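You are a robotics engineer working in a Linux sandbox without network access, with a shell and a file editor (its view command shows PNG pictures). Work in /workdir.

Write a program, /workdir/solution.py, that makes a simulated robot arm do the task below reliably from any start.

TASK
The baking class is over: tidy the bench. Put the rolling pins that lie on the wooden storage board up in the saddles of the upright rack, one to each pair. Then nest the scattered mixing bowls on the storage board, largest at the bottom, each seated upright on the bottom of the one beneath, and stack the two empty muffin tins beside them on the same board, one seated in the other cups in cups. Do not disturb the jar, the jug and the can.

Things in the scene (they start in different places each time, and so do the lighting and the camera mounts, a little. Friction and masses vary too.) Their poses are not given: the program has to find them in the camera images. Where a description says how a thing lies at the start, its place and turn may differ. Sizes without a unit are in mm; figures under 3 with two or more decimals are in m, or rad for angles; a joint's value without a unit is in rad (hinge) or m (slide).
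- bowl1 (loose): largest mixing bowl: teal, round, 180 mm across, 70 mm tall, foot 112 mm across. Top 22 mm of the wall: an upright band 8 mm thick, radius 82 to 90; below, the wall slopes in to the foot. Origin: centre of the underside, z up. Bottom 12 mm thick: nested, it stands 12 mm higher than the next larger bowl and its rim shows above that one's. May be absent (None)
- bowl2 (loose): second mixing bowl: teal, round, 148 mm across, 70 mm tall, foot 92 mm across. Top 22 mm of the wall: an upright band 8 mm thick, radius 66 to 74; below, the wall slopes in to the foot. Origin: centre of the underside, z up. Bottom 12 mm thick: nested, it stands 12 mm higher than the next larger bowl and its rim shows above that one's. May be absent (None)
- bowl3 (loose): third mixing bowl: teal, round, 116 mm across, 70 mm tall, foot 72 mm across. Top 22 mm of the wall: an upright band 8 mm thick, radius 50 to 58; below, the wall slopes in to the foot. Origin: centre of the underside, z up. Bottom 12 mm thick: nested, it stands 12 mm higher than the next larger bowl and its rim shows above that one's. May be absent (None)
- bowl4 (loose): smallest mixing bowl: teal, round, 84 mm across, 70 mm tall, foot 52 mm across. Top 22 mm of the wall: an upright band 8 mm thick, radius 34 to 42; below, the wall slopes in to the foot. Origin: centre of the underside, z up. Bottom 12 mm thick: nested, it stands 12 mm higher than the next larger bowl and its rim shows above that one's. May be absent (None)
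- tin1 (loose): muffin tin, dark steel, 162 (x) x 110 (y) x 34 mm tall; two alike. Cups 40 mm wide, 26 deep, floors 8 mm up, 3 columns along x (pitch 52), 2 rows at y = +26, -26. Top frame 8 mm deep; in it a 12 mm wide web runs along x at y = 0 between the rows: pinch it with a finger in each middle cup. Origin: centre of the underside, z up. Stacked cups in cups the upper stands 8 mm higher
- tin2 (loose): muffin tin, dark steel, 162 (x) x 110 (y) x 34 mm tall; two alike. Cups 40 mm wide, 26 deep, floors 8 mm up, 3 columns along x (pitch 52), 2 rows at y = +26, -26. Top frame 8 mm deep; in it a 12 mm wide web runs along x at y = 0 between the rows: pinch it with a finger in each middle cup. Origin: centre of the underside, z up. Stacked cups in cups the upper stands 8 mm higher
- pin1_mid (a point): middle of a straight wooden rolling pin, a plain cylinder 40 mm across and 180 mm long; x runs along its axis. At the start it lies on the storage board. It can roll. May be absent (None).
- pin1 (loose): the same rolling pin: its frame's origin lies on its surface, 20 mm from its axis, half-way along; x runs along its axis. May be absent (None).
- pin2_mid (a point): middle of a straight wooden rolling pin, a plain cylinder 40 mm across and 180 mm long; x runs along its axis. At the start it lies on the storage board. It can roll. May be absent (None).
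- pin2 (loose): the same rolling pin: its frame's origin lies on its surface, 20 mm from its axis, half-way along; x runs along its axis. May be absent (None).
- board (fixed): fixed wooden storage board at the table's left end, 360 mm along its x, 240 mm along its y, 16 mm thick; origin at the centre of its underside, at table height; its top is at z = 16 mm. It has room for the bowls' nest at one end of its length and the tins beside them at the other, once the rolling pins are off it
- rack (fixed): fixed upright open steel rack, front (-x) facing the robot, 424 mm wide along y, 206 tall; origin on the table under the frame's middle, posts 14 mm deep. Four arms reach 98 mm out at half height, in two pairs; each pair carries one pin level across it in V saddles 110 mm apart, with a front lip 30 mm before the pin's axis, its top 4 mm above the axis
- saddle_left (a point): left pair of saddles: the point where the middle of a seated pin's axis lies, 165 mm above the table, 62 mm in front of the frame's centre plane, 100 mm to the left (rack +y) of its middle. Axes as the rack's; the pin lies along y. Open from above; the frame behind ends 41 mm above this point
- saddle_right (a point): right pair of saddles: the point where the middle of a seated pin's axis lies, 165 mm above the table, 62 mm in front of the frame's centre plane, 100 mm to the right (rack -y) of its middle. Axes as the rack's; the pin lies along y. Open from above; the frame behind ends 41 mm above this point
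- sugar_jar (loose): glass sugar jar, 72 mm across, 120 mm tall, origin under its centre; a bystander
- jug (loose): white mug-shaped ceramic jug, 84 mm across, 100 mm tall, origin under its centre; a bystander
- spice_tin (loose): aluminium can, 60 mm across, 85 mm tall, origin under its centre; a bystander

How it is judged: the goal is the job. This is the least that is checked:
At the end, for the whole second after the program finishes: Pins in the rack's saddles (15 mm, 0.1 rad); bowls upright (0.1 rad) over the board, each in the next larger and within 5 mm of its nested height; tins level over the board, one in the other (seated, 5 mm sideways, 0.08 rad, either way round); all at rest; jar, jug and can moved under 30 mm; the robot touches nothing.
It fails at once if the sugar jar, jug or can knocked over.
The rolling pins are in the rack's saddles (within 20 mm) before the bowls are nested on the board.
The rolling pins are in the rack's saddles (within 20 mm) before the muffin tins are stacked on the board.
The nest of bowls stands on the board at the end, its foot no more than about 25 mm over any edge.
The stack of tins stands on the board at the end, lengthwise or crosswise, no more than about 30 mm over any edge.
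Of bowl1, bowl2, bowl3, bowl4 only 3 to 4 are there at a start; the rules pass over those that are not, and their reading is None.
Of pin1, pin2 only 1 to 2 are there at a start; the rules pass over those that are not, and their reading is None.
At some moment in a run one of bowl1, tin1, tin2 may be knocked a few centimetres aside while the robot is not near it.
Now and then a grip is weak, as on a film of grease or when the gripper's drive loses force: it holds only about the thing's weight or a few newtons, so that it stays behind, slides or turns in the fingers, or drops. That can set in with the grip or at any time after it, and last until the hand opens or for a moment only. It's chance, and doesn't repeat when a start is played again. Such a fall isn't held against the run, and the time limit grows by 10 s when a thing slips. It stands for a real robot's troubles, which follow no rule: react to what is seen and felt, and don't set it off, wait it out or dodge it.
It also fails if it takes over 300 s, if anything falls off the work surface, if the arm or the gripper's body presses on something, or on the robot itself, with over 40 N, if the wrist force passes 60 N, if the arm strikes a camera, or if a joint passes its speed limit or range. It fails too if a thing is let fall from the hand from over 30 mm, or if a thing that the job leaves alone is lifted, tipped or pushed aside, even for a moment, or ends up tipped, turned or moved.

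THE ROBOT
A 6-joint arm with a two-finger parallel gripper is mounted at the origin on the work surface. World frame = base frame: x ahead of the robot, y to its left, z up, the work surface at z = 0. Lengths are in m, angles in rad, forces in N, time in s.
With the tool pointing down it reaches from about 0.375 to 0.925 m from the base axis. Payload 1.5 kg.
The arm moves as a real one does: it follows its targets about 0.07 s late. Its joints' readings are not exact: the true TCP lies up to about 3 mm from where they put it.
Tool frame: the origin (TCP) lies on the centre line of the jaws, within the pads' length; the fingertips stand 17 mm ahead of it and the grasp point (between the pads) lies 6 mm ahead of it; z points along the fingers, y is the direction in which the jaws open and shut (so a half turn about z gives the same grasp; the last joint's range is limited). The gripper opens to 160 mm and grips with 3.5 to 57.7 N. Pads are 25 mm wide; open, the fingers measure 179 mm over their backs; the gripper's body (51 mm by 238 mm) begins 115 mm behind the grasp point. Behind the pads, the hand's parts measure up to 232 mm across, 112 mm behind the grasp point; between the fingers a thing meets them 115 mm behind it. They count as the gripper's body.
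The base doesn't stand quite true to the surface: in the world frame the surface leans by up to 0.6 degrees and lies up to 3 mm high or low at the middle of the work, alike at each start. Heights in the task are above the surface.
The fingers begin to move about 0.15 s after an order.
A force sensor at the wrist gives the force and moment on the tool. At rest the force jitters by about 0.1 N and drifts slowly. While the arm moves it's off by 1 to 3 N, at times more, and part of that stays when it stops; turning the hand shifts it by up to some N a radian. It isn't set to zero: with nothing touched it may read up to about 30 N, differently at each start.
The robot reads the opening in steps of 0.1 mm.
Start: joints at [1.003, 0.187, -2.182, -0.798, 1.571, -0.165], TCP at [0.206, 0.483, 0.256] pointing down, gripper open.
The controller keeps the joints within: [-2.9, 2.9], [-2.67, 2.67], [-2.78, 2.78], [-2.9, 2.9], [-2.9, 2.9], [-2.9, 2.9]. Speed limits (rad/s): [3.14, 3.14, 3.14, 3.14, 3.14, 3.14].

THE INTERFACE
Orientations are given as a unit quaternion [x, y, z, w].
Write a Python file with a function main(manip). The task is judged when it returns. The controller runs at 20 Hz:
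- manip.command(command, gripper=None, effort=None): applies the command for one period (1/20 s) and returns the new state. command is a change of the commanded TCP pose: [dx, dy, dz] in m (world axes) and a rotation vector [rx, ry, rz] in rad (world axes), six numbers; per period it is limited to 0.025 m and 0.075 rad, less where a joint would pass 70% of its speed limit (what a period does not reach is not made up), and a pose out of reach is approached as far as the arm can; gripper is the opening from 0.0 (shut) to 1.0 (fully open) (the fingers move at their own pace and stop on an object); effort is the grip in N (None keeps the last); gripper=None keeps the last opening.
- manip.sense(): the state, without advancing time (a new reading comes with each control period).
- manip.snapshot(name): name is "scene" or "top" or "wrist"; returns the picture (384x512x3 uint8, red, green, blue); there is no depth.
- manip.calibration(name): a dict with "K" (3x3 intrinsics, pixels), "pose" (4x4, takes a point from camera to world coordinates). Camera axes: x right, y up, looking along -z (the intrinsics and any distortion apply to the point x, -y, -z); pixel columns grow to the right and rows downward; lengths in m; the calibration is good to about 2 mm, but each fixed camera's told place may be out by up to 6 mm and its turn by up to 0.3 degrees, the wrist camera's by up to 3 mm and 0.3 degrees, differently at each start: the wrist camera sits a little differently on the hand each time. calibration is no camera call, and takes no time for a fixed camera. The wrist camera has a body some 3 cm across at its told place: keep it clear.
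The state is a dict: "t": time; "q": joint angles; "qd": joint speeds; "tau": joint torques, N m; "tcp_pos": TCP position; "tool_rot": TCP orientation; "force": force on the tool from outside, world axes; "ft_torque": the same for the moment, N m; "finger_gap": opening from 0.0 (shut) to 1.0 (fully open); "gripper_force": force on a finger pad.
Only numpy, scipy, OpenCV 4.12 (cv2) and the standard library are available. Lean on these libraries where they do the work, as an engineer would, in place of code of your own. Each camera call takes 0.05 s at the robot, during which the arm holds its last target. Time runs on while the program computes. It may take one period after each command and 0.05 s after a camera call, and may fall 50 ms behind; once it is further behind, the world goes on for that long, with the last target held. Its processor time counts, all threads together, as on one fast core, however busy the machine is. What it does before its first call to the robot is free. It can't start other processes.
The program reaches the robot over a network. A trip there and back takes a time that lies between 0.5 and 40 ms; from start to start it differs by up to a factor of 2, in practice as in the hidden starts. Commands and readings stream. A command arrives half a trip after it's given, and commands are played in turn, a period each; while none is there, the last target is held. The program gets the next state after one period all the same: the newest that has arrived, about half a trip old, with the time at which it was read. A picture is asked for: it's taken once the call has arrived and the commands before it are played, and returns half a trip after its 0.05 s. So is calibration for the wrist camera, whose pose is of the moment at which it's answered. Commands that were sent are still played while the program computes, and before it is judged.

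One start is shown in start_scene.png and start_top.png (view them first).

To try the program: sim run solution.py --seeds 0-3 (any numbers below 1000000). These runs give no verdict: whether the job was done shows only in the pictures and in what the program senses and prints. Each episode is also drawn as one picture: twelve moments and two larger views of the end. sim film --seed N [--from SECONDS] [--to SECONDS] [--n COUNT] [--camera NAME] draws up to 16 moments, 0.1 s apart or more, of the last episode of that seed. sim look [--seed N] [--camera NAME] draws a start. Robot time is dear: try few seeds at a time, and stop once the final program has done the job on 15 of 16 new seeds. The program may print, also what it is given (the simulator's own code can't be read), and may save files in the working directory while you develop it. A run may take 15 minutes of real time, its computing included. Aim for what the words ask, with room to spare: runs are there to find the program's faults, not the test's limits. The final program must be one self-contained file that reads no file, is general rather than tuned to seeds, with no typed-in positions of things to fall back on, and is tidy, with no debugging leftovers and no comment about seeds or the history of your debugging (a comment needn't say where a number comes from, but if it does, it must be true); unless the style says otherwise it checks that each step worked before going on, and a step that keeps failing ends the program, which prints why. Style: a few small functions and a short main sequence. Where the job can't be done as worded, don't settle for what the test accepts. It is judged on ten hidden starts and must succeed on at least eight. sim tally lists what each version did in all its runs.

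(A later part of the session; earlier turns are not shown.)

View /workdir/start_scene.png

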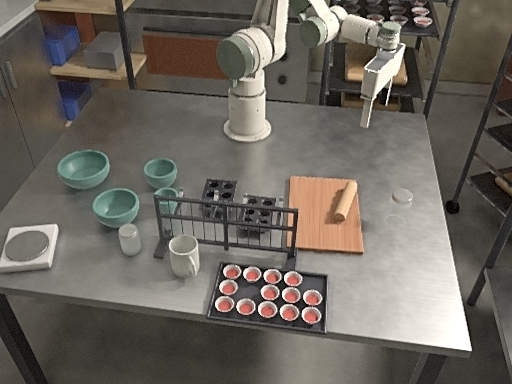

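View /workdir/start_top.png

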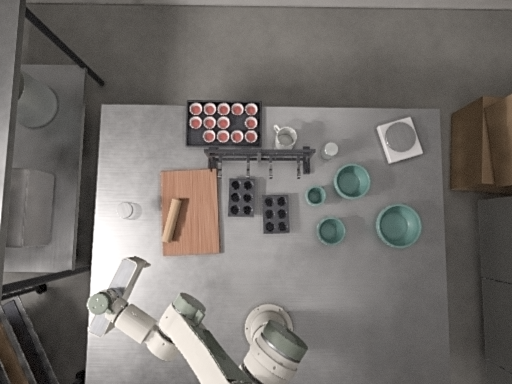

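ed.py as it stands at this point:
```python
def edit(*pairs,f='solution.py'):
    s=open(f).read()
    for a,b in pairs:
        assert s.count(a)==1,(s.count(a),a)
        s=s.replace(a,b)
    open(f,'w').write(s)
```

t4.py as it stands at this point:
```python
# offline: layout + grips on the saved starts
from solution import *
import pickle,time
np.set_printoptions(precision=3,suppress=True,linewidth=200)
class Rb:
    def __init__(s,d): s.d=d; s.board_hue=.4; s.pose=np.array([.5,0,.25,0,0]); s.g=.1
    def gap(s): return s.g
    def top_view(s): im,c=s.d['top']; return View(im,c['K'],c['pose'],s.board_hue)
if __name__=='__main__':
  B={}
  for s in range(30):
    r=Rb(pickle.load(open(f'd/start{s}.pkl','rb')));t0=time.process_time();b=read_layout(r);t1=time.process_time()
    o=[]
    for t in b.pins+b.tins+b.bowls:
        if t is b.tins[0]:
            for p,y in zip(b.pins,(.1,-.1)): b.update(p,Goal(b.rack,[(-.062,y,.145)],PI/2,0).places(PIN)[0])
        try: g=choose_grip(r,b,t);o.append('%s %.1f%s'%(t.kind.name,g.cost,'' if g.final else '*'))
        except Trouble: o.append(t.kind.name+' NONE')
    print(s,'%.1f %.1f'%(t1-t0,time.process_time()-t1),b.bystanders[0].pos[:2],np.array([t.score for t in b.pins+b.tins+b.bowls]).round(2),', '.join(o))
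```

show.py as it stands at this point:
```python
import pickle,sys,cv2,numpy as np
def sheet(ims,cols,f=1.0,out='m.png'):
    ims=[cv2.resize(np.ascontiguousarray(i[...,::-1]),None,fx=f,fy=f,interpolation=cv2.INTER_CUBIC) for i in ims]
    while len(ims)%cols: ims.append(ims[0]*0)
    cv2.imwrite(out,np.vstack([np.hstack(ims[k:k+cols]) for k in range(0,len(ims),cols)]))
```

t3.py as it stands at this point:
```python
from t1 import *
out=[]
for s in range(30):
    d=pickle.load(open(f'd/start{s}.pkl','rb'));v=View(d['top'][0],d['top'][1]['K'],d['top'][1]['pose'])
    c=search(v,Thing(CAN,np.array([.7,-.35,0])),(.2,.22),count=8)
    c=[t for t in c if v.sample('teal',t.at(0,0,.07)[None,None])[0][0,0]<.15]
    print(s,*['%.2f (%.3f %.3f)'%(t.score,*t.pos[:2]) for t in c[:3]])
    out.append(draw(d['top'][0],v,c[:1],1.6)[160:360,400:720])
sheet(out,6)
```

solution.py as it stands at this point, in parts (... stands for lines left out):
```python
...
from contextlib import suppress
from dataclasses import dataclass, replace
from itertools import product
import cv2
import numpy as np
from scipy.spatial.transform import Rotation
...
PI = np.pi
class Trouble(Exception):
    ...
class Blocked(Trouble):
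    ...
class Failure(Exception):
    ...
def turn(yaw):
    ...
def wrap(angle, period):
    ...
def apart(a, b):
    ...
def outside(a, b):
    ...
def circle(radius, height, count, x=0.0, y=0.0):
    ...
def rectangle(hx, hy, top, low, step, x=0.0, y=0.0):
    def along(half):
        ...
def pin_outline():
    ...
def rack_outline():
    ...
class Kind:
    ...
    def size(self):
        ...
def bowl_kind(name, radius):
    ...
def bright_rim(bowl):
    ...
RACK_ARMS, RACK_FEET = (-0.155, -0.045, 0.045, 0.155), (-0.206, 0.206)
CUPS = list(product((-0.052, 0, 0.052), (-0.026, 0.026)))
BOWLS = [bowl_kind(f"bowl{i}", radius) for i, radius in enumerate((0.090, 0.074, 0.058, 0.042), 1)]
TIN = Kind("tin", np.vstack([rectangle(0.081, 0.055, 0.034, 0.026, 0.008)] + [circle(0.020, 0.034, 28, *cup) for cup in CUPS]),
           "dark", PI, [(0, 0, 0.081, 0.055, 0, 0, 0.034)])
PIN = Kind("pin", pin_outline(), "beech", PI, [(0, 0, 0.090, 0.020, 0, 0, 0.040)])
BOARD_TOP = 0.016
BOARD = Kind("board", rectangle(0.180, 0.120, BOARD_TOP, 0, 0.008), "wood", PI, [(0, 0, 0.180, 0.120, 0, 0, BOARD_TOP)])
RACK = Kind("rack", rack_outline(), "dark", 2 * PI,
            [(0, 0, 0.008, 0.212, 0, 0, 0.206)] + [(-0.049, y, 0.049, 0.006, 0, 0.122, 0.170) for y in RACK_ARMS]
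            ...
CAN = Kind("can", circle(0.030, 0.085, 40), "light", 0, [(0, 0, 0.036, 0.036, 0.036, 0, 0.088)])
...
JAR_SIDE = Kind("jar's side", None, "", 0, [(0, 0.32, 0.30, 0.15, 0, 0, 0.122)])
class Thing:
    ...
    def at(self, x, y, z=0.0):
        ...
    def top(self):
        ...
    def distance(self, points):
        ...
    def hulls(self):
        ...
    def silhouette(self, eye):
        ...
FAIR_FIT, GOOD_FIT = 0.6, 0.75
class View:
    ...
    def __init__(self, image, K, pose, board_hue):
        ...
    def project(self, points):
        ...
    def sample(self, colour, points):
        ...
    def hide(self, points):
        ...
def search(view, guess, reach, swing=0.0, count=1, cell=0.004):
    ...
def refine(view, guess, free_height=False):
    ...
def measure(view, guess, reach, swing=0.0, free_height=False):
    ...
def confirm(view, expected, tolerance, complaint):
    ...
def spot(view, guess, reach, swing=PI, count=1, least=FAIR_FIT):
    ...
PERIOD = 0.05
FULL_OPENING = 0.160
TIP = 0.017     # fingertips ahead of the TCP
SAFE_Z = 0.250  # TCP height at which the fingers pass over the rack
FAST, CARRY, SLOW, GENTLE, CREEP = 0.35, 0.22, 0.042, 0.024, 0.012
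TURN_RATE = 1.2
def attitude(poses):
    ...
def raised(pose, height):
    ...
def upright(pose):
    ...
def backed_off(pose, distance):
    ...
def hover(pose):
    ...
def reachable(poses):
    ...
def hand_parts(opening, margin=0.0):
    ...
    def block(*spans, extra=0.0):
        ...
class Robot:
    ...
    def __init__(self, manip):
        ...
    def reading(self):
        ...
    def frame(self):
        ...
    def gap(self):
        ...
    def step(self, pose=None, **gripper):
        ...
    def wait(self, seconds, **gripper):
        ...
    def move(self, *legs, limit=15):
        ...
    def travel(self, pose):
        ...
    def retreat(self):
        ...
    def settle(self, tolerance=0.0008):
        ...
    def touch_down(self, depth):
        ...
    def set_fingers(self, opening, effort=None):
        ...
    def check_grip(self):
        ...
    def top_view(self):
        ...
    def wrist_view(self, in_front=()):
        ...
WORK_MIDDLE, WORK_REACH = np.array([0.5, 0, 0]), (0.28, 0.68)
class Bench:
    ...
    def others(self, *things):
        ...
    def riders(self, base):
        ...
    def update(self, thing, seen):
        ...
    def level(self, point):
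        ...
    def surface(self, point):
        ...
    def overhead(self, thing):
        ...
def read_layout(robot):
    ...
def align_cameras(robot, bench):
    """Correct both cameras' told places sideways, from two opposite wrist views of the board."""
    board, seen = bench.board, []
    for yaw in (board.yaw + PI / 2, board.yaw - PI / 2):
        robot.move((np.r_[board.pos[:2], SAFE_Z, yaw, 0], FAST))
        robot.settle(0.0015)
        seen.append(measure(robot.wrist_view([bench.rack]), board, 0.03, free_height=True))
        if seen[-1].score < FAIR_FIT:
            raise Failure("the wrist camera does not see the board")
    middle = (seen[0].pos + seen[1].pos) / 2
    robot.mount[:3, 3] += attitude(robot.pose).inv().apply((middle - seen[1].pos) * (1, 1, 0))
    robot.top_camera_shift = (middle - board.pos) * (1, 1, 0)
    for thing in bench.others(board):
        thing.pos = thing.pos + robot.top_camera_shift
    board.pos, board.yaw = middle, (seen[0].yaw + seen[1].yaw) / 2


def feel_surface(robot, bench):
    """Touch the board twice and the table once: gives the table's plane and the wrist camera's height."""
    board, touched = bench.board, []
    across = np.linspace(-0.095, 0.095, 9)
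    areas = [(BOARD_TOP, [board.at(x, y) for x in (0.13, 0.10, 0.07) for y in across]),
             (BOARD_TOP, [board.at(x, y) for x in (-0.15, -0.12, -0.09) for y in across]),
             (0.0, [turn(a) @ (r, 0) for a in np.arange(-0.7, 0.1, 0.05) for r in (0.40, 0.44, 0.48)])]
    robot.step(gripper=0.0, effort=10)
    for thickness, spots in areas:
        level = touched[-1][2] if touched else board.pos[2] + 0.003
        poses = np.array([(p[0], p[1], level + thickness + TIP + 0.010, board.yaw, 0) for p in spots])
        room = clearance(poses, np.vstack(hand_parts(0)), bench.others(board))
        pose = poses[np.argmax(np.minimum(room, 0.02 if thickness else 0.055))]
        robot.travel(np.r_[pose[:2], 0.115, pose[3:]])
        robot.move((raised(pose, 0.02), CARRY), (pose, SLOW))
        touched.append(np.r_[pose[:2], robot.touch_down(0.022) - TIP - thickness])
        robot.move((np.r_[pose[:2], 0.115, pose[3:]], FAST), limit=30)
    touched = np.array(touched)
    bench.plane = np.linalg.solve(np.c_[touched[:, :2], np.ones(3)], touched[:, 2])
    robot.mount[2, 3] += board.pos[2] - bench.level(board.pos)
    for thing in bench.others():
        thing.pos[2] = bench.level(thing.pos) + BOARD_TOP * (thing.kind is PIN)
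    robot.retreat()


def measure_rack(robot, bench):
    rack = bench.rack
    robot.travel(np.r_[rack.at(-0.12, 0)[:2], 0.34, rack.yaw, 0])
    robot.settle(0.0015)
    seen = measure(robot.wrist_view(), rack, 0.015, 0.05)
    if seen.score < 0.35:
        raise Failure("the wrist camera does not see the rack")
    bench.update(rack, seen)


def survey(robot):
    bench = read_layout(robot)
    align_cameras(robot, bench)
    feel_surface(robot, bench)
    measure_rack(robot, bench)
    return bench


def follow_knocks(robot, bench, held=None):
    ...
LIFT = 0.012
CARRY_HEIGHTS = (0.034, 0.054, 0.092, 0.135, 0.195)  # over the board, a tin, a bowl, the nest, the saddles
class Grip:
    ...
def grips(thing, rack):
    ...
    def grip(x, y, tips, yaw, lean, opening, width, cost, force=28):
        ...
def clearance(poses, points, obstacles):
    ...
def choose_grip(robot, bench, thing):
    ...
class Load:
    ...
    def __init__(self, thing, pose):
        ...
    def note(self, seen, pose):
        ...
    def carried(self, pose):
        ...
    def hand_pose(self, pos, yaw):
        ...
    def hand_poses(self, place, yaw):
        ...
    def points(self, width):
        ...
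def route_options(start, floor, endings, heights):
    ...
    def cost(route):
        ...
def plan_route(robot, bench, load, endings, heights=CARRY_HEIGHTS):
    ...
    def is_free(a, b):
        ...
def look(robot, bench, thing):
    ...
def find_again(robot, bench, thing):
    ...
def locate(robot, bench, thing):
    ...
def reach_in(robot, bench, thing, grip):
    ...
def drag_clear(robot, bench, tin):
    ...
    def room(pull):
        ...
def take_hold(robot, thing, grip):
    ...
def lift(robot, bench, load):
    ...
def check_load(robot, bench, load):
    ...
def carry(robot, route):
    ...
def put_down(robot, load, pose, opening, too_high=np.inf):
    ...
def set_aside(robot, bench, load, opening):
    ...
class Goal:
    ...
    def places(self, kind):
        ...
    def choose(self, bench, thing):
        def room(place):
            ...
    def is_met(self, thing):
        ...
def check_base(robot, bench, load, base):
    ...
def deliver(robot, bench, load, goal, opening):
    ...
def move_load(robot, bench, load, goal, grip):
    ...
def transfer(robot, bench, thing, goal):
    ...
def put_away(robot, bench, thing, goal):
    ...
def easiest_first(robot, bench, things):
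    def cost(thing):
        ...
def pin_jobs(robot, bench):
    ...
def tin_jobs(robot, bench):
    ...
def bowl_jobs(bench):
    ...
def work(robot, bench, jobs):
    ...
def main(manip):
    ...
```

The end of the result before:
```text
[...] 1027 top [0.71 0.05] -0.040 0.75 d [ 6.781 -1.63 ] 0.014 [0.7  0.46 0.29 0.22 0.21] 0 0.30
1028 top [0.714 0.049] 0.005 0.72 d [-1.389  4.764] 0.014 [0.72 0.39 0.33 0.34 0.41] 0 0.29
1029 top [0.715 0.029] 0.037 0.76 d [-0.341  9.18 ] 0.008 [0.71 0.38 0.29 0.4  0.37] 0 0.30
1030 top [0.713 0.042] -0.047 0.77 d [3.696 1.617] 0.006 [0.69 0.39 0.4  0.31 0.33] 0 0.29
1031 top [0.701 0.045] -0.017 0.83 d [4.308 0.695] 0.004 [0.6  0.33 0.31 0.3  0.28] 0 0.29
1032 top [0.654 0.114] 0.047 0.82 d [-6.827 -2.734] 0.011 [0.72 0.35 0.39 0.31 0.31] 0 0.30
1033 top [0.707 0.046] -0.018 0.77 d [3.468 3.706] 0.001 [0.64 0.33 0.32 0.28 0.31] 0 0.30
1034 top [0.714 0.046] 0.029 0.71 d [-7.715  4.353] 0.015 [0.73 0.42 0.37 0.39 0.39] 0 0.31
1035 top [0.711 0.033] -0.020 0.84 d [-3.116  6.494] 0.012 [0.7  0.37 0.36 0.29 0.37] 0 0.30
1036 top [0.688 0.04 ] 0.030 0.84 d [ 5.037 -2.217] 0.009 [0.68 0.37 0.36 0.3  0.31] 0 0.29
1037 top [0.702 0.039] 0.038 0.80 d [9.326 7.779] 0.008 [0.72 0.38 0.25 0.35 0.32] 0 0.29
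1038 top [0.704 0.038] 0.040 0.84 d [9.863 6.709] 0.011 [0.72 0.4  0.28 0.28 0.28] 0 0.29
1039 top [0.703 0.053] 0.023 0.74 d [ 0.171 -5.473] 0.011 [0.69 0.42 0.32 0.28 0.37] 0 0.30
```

```bash
cd /workdir && python3 - <<'E'
from ed import edit
edit(
('''    seen = measure(robot.wrist_view(), rack, 0.015, 0.05)
    if seen.score < 0.35:''','''    seen = measure(robot.wrist_view(), rack, 0.05, 0.08)
    if seen.score < 0.48:'''),
('''    feel_surface(robot, bench)
    measure_rack(robot, bench)
''','''    measure_rack(robot, bench)
    feel_surface(robot, bench)
'''),
('thing.pos = thing.pos + robot.top_camera_shift','thing.pos = thing.pos + middle - board.pos'),
)
s=open('solution.py').read()
a=s.index('def feel_surface');b=s.index('def measure_rack');c=s.index('def survey')
open('solution.py','w').write(s[:a]+s[b:c]+s[a:b]+s[c:])
E
cat > t10.py <<'E'
from t4 import *
from show import sheet
ims=[]
for s in [103]+list(range(1000,1040))+list(range(30)):
    r=Rb(pickle.load(open(f'd/start{s}.pkl','rb')))
    try: b=read_layout(r)
    except Failure as e: print(s,e);continue
    print(s,'rack %.2f board %.2f'%(b.rack.score,b.board.score),b.rack.pos[:2],*[np.array([t.score for t in g]).round(2) for g in (b.pins,b.tins,b.bowls)])
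    v=r.top_view();im=cv2.resize(r.d['top'][0],None,fx=1.3,fy=1.3,interpolation=cv2.INTER_CUBIC)
    for t in b.others()[:-1]:
        if t is not b.rack:
          for u in v.project(t.silhouette(v.eye)[0])[::2]: im[int(u[1]*1.3+.6),int(u[0]*1.3+.6)]=(255,255,0) if t.kind is not PIN else (0,0,255)
    im=im[130:370,140:560].copy();cv2.putText(im,str(s),(3,14),0,.5,(255,0,255),2);ims.append(im)
sheet(ims[1:41],5)
E
python3 t10.py
```

View /workdir/m.png

```text
103 rack 0.74 board 1.00 [0.714 0.042] [1.] [0.86 0.81] [1. 1. 1.]
1000 rack 0.71 board 0.98 [0.718 0.052] [0.97] [0.89 0.83] [1. 1. 1. 1.]
1001 rack 0.79 board 0.99 [0.7   0.029] [0.93] [0.98 0.99] [1. 1. 1.]
1002 rack 0.79 board 1.00 [0.71  0.035] [1.] [0.86 0.86] [1. 1. 1. 1.]
1003 rack 0.83 board 1.00 [0.714 0.047] [1.   0.96] [0.88 0.88] [1. 1. 1.]
1004 rack 0.80 board 1.00 [0.707 0.025] [1. 1.] [0.79 0.79] [1. 1. 1. 1.]
1005 rack 0.81 board 1.00 [0.695 0.03 ] [0.85 0.99] [0.95 0.94] [1. 1. 1.]
1006 rack 0.81 board 1.00 [0.704 0.038] [0.98] [0.99 0.95] [1. 1. 1.]
1007 rack 0.80 board 1.00 [0.706 0.043] [1.] [0.84 0.72] [1. 1. 1. 1.]
1008 rack 0.75 board 1.00 [0.725 0.047] [0.96] [0.94 0.95] [1. 1. 1.]
1009 rack 0.74 board 1.00 [0.715 0.038] [0.95 0.86] [0.93 0.83] [1.   0.99 1.   1.  ]
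1010 rack 0.83 board 1.00 [0.702 0.033] [1.] [0.96 0.93] [1. 1. 1.]
1011 rack 0.80 board 1.00 [0.71 0.04] [1.] [0.86 0.89] [1. 1. 1. 1.]
1012 rack 0.74 board 1.00 [0.718 0.042] [1.] [0.97 0.9 ] [1. 1. 1.]
1013 rack 0.79 board 1.00 [0.707 0.035] [0.92 0.94] [0.98 0.99] [1. 1. 1. 1.]
1014 rack 0.86 board 1.00 [0.709 0.036] [1.] [0.95 0.98] [1. 1. 1. 1.]
1015 rack 0.80 board 1.00 [0.696 0.04 ] [0.98] [1.   0.93] [1. 1. 1.]
1016 rack 0.80 board 1.00 [0.694 0.036] [0.98] [1.   0.98] [1. 1. 1.]
1017 rack 0.77 board 1.00 [0.705 0.035] [0.98] [0.82 0.82] [1. 1. 1.]
1018 rack 0.76 board 1.00 [0.713 0.037] [1.] [0.94 0.93] [1. 1. 1.]
1019 rack 0.79 board 1.00 [0.69 0.07] [0.96 0.81] [0.96 0.96] [0.99 1.   1.  ]
1020 rack 0.82 board 1.00 [0.709 0.042] [1.] [0.93 0.91] [1. 1. 1.]
1021 rack 0.75 board 0.98 [0.703 0.046] [1. 1.] [0.79 0.82] [1. 1. 1. 1.]
1022 rack 0.79 board 1.00 [0.713 0.043] [1.] [0.98 0.98] [1. 1. 1. 1.]
1023 rack 0.84 board 1.00 [0.711 0.031] [1.] [0.97 0.99] [1. 1. 1.]
1024 rack 0.84 board 1.00 [0.707 0.034] [1.] [0.99 0.98] [1. 1. 1.]
1025 rack 0.74 board 1.00 [0.712 0.043] [1.] [0.87 0.94] [1. 1. 1. 1.]
1026 rack 0.84 board 1.00 [0.714 0.038] [0.91 0.85] [0.85 0.9 ] [1. 1. 1.]
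1027 rack 0.75 board 1.00 [0.71 0.05] [0.97 0.91] [0.86 0.83] [1. 1. 1. 1.]
1028 rack 0.72 board 1.00 [0.714 0.049] [0.96] [0.99 0.88] [1. 1. 1.]
1029 rack 0.76 board 1.00 [0.715 0.029] [1.] [0.88 0.89] [1. 1. 1. 1.]
1030 rack 0.77 board 1.00 [0.713 0.042] [0.94 0.92] [0.97 0.96] [1. 1. 1.]
1031 rack 0.83 board 1.00 [0.701 0.045] [1.] [0.96 0.98] [1. 1. 1. 1.]
1032 only 0 pins, 2 tins and 4 bowls can be seen
1033 rack 0.77 board 1.00 [0.707 0.046] [0.99] [0.79 0.85] [1. 1. 1.]
1034 rack 0.71 board 1.00 [0.714 0.046] [0.99] [0.86 0.8 ] [1. 1. 1.]
1035 rack 0.84 board 1.00 [0.711 0.033] [1.] [0.95 0.88] [1. 1. 1. 1.]
1036 rack 0.84 board 1.00 [0.688 0.04 ] [0.96] [0.86 0.76] [1. 1. 1. 1.]
1037 rack 0.80 board 1.00 [0.702 0.039] [0.83 0.95] [0.99 0.87] [1. 1. 1. 1.]
1038 rack 0.84 board 1.00 [0.704 0.038] [1.] [0.94 0.9 ] [1. 1. 1. 1.]
1039 rack 0.74 board 1.00 [0.703 0.053] [1.] [0.93 0.89] [1. 1. 1. 1.]
0 rack 0.73 board 0.98 [0.717 0.05 ] [0.95] [0.87 0.81] [1.   0.99 1.   1.  ]
1 rack 0.72 board 1.00 [0.698 0.048] [1.] [0.86 0.88] [1. 1. 1. 1.]
2 rack 0.76 board 1.00 [0.72  0.044] [1.] [0.88 0.79] [1. 1. 1. 1.]
3 rack 0.82 board 1.00 [0.71  0.045] [1.] [0.87 0.88] [1. 1. 1.]
4 rack 0.74 board 1.00 [0.706 0.041] [0.95] [0.91 0.82] [1. 1. 1.]
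5 rack 0.76 board 1.00 [0.7   0.038] [1.] [0.83 0.88] [1. 1. 1.]
6 rack 0.82 board 1.00 [0.711 0.04 ] [0.9] [0.92 0.88] [1. 1. 1. 1.]
7 rack 0.78 board 1.00 [0.713 0.035] [1.   0.96] [0.94 0.84] [1. 1. 1.]
8 rack 0.83 board 1.00 [0.712 0.032] [0.98] [0.92 0.78] [1. 1. 1. 1.]
9 rack 0.76 board 1.00 [0.718 0.051] [0.97] [0.83 0.83] [1. 1. 1. 1.]
10 rack 0.79 board 1.00 [0.708 0.036] [0.98] [0.96 0.91] [1. 1. 1.]
11 rack 0.83 board 1.00 [0.695 0.047] [1.] [0.92 0.84] [1. 1. 1.]
12 rack 0.76 board 1.00 [0.701 0.051] [1.] [0.89 0.91] [1. 1. 1. 1.]
13 rack 0.82 board 0.99 [0.722 0.054] [1.] [0.99 1.  ] [1. 1. 1. 1.]
14 rack 0.82 board 1.00 [0.699 0.054] [1.] [0.87 0.8 ] [1. 1. 1.]
15 rack 0.80 board 1.00 [0.708 0.037] [1.] [0.99 0.99] [1. 1. 1. 1.]
16 rack 0.76 board 1.00 [0.704 0.025] [1.   0.98] [0.88 0.9 ] [1. 1. 1. 1.]
17 rack 0.75 board 1.00 [0.696 0.045] [1.   0.97] [0.96 0.89] [1. 1. 1.]
18 rack 0.78 board 1.00 [0.715 0.046] [0.97] [0.75 0.83] [1. 1. 1. 1.]
19 rack 0.83 board 1.00 [0.721 0.04 ] [0.95] [0.98 0.98] [1. 1. 1. 1.]
20 rack 0.84 board 1.00 [0.706 0.025] [1.] [0.84 0.86] [0.98 1.   1.   1.  ]
21 rack 0.79 board 1.00 [0.717 0.056] [0.89 0.98] [1.   0.99] [1. 1. 1. 1.]
22 rack 0.77 board 1.00 [0.706 0.048] [1. 1.] [0.94 0.92] [1. 1. 1. 1.]
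23 rack 0.78 board 1.00 [0.71  0.045] [0.98] [0.99 0.97] [1. 1. 1. 1.]
24 rack 0.77 board 1.00 [0.703 0.051] [0.98 0.98] [0.92 0.94] [1. 1. 1. 1.]
25 rack 0.77 board 1.00 [0.694 0.035] [0.97 0.85] [0.98 0.89] [1. 1. 1. 1.]
26 rack 0.80 board 1.00 [0.705 0.042] [1.   0.96] [0.88 0.85] [1. 1. 1.]
27 rack 0.80 board 1.00 [0.715 0.042] [0.95 0.97] [0.86 0.87] [1. 1. 1.]
28 rack 0.81 board 1.00 [0.671 0.137] [0.98 0.99] [0.97 0.82] [1. 1. 1. 1.]
29 rack 0.85 board 1.00 [0.701 0.031] [0.85 0.93] [0.84 0.79] [1. 1. 1. 1.]
```

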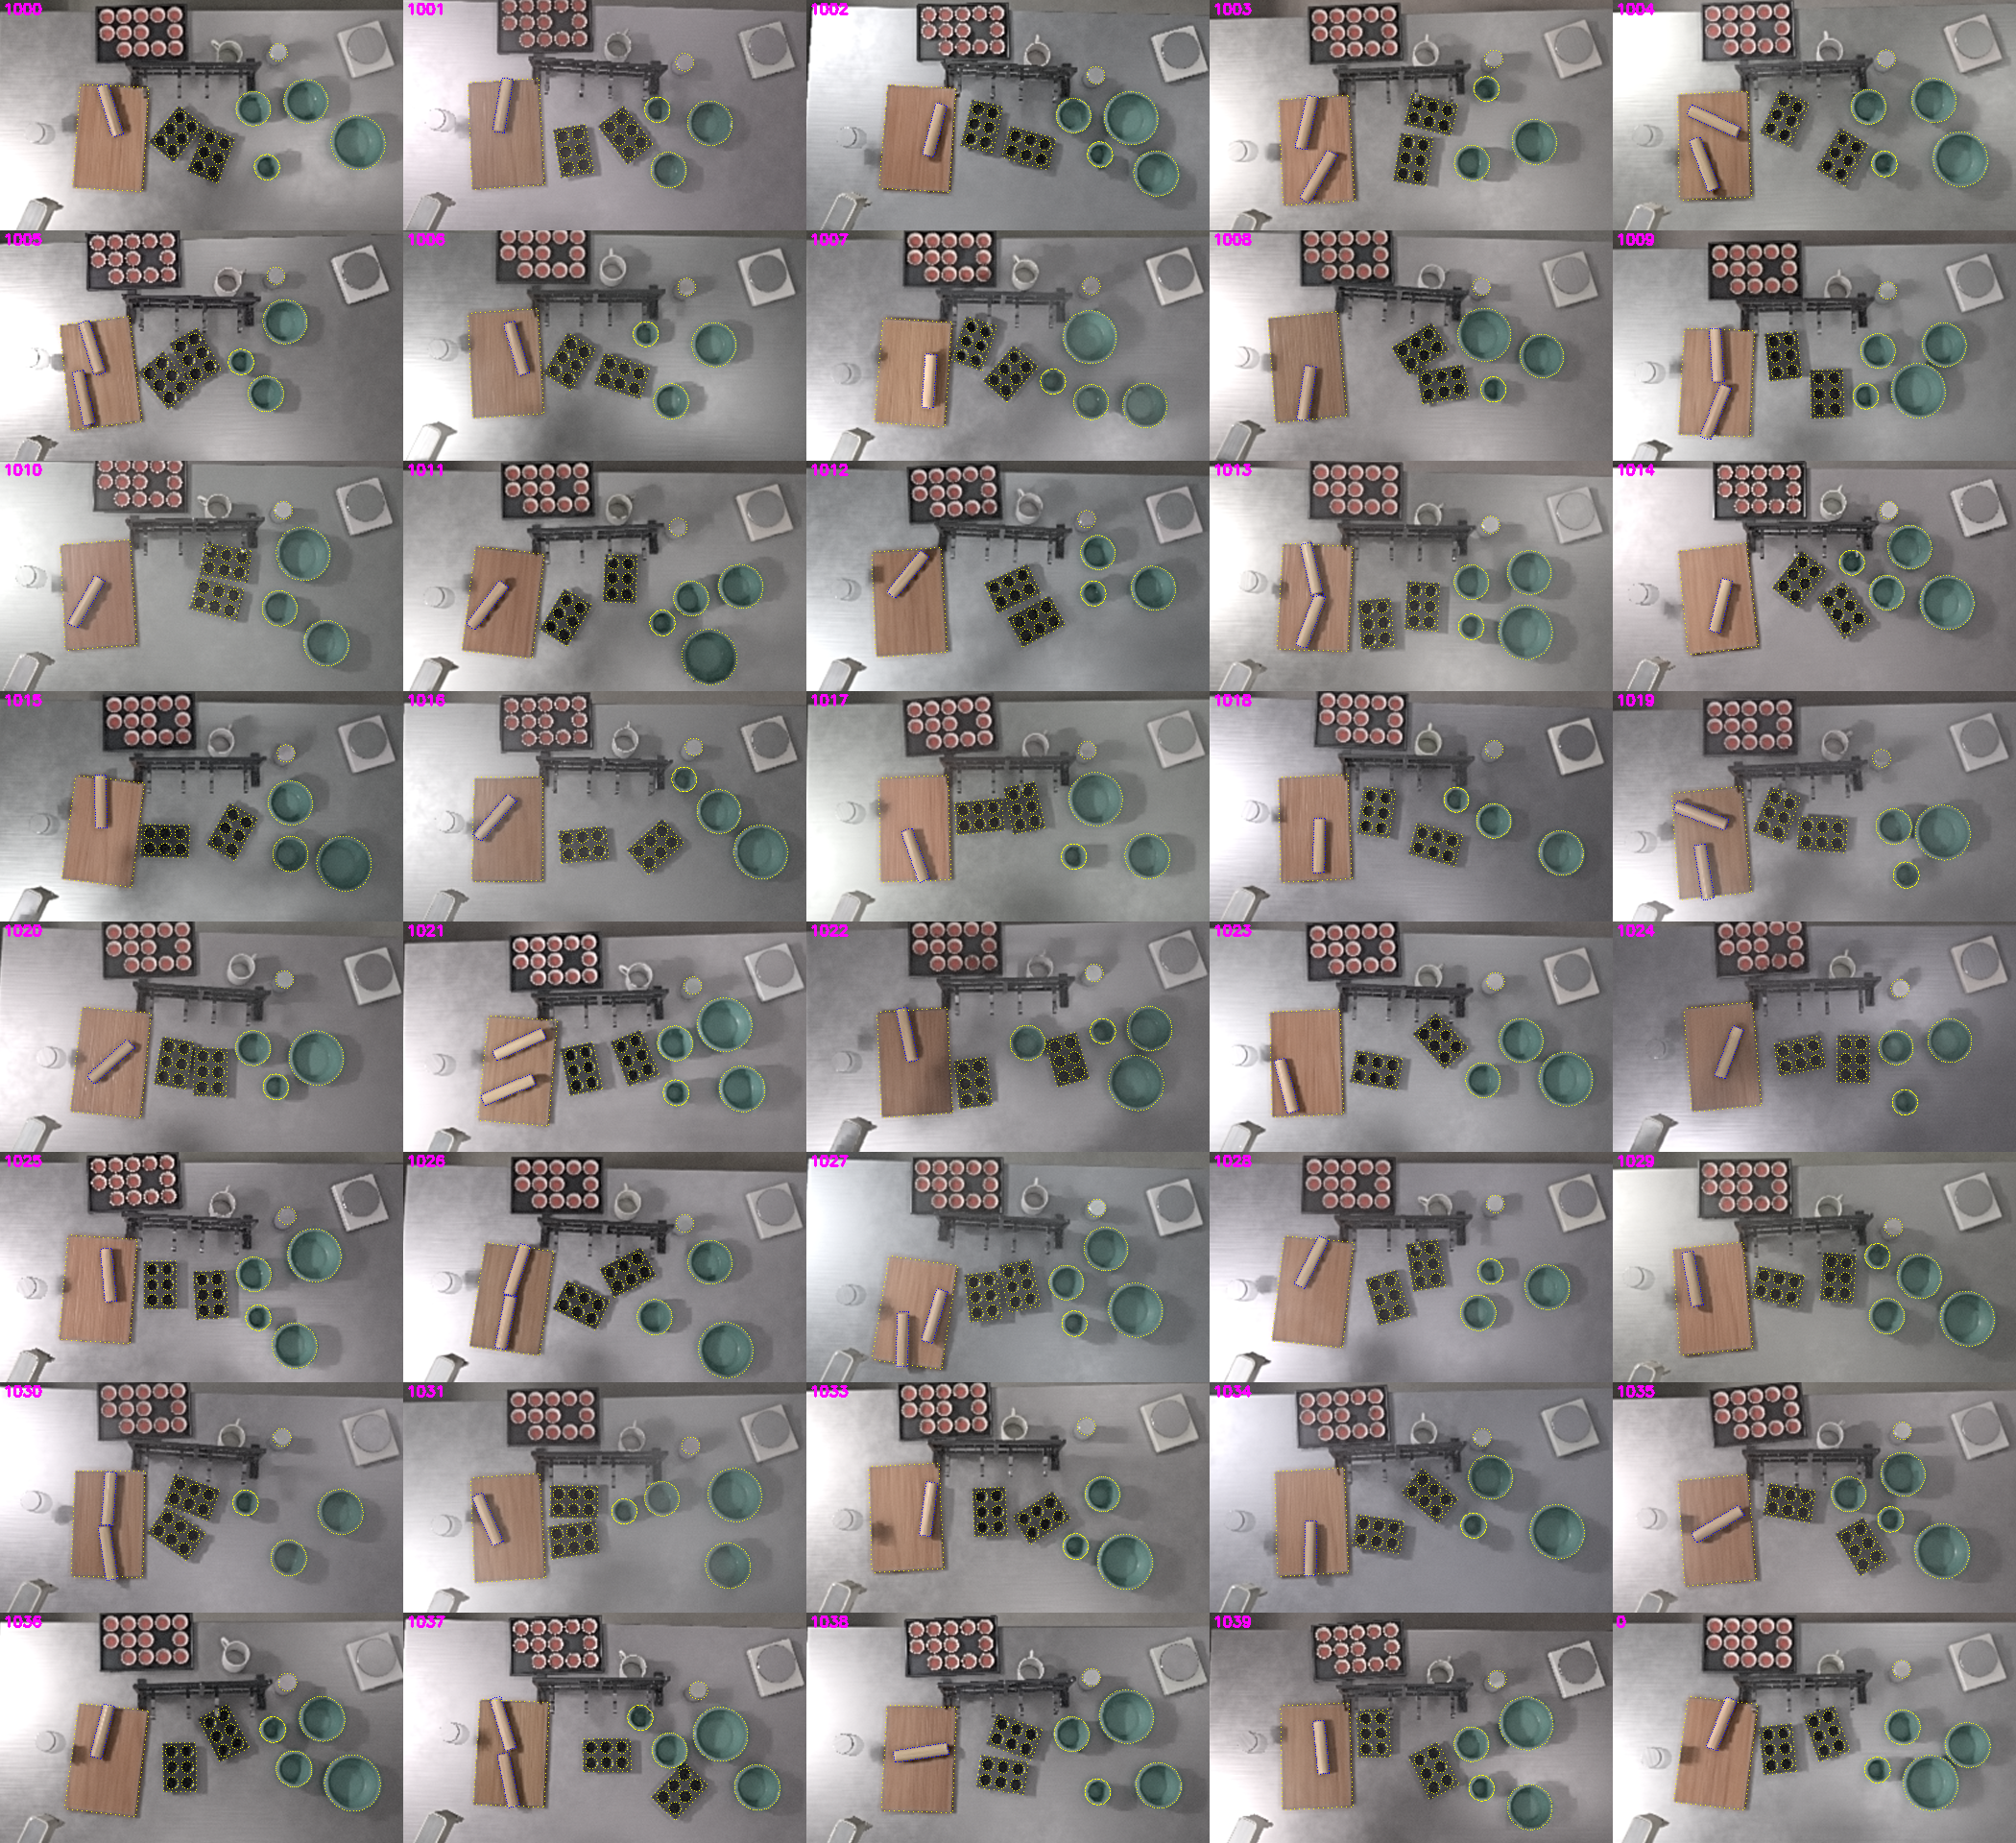

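```bash
cd /workdir && python3 - <<'E'
from t4 import *
from show import sheet
r=Rb(pickle.load(open('d/start1032.pkl','rb')));v=r.top_view()
print(spot(v, Thing(BOARD, WORK_MIDDLE + (0, 0.3, 0)), (0.2, 0.3), 0.3)[0].pos)
try: read_layout(r)
except Failure: pass
print(r.board_hue);v=r.top_view()
g=lambda a:np.dstack([np.clip(a*120,0,255).astype(np.uint8)]*3)
sheet([r.d['top'][0],g(v.channels['beech']),r.d['scene'][0],pickle.load(open('d/start1033.pkl','rb'))['top'][0]],2,1.8)
E
```

View /workdir/m.png

```text
[0.416 0.408 0.   ]
0.370017
```

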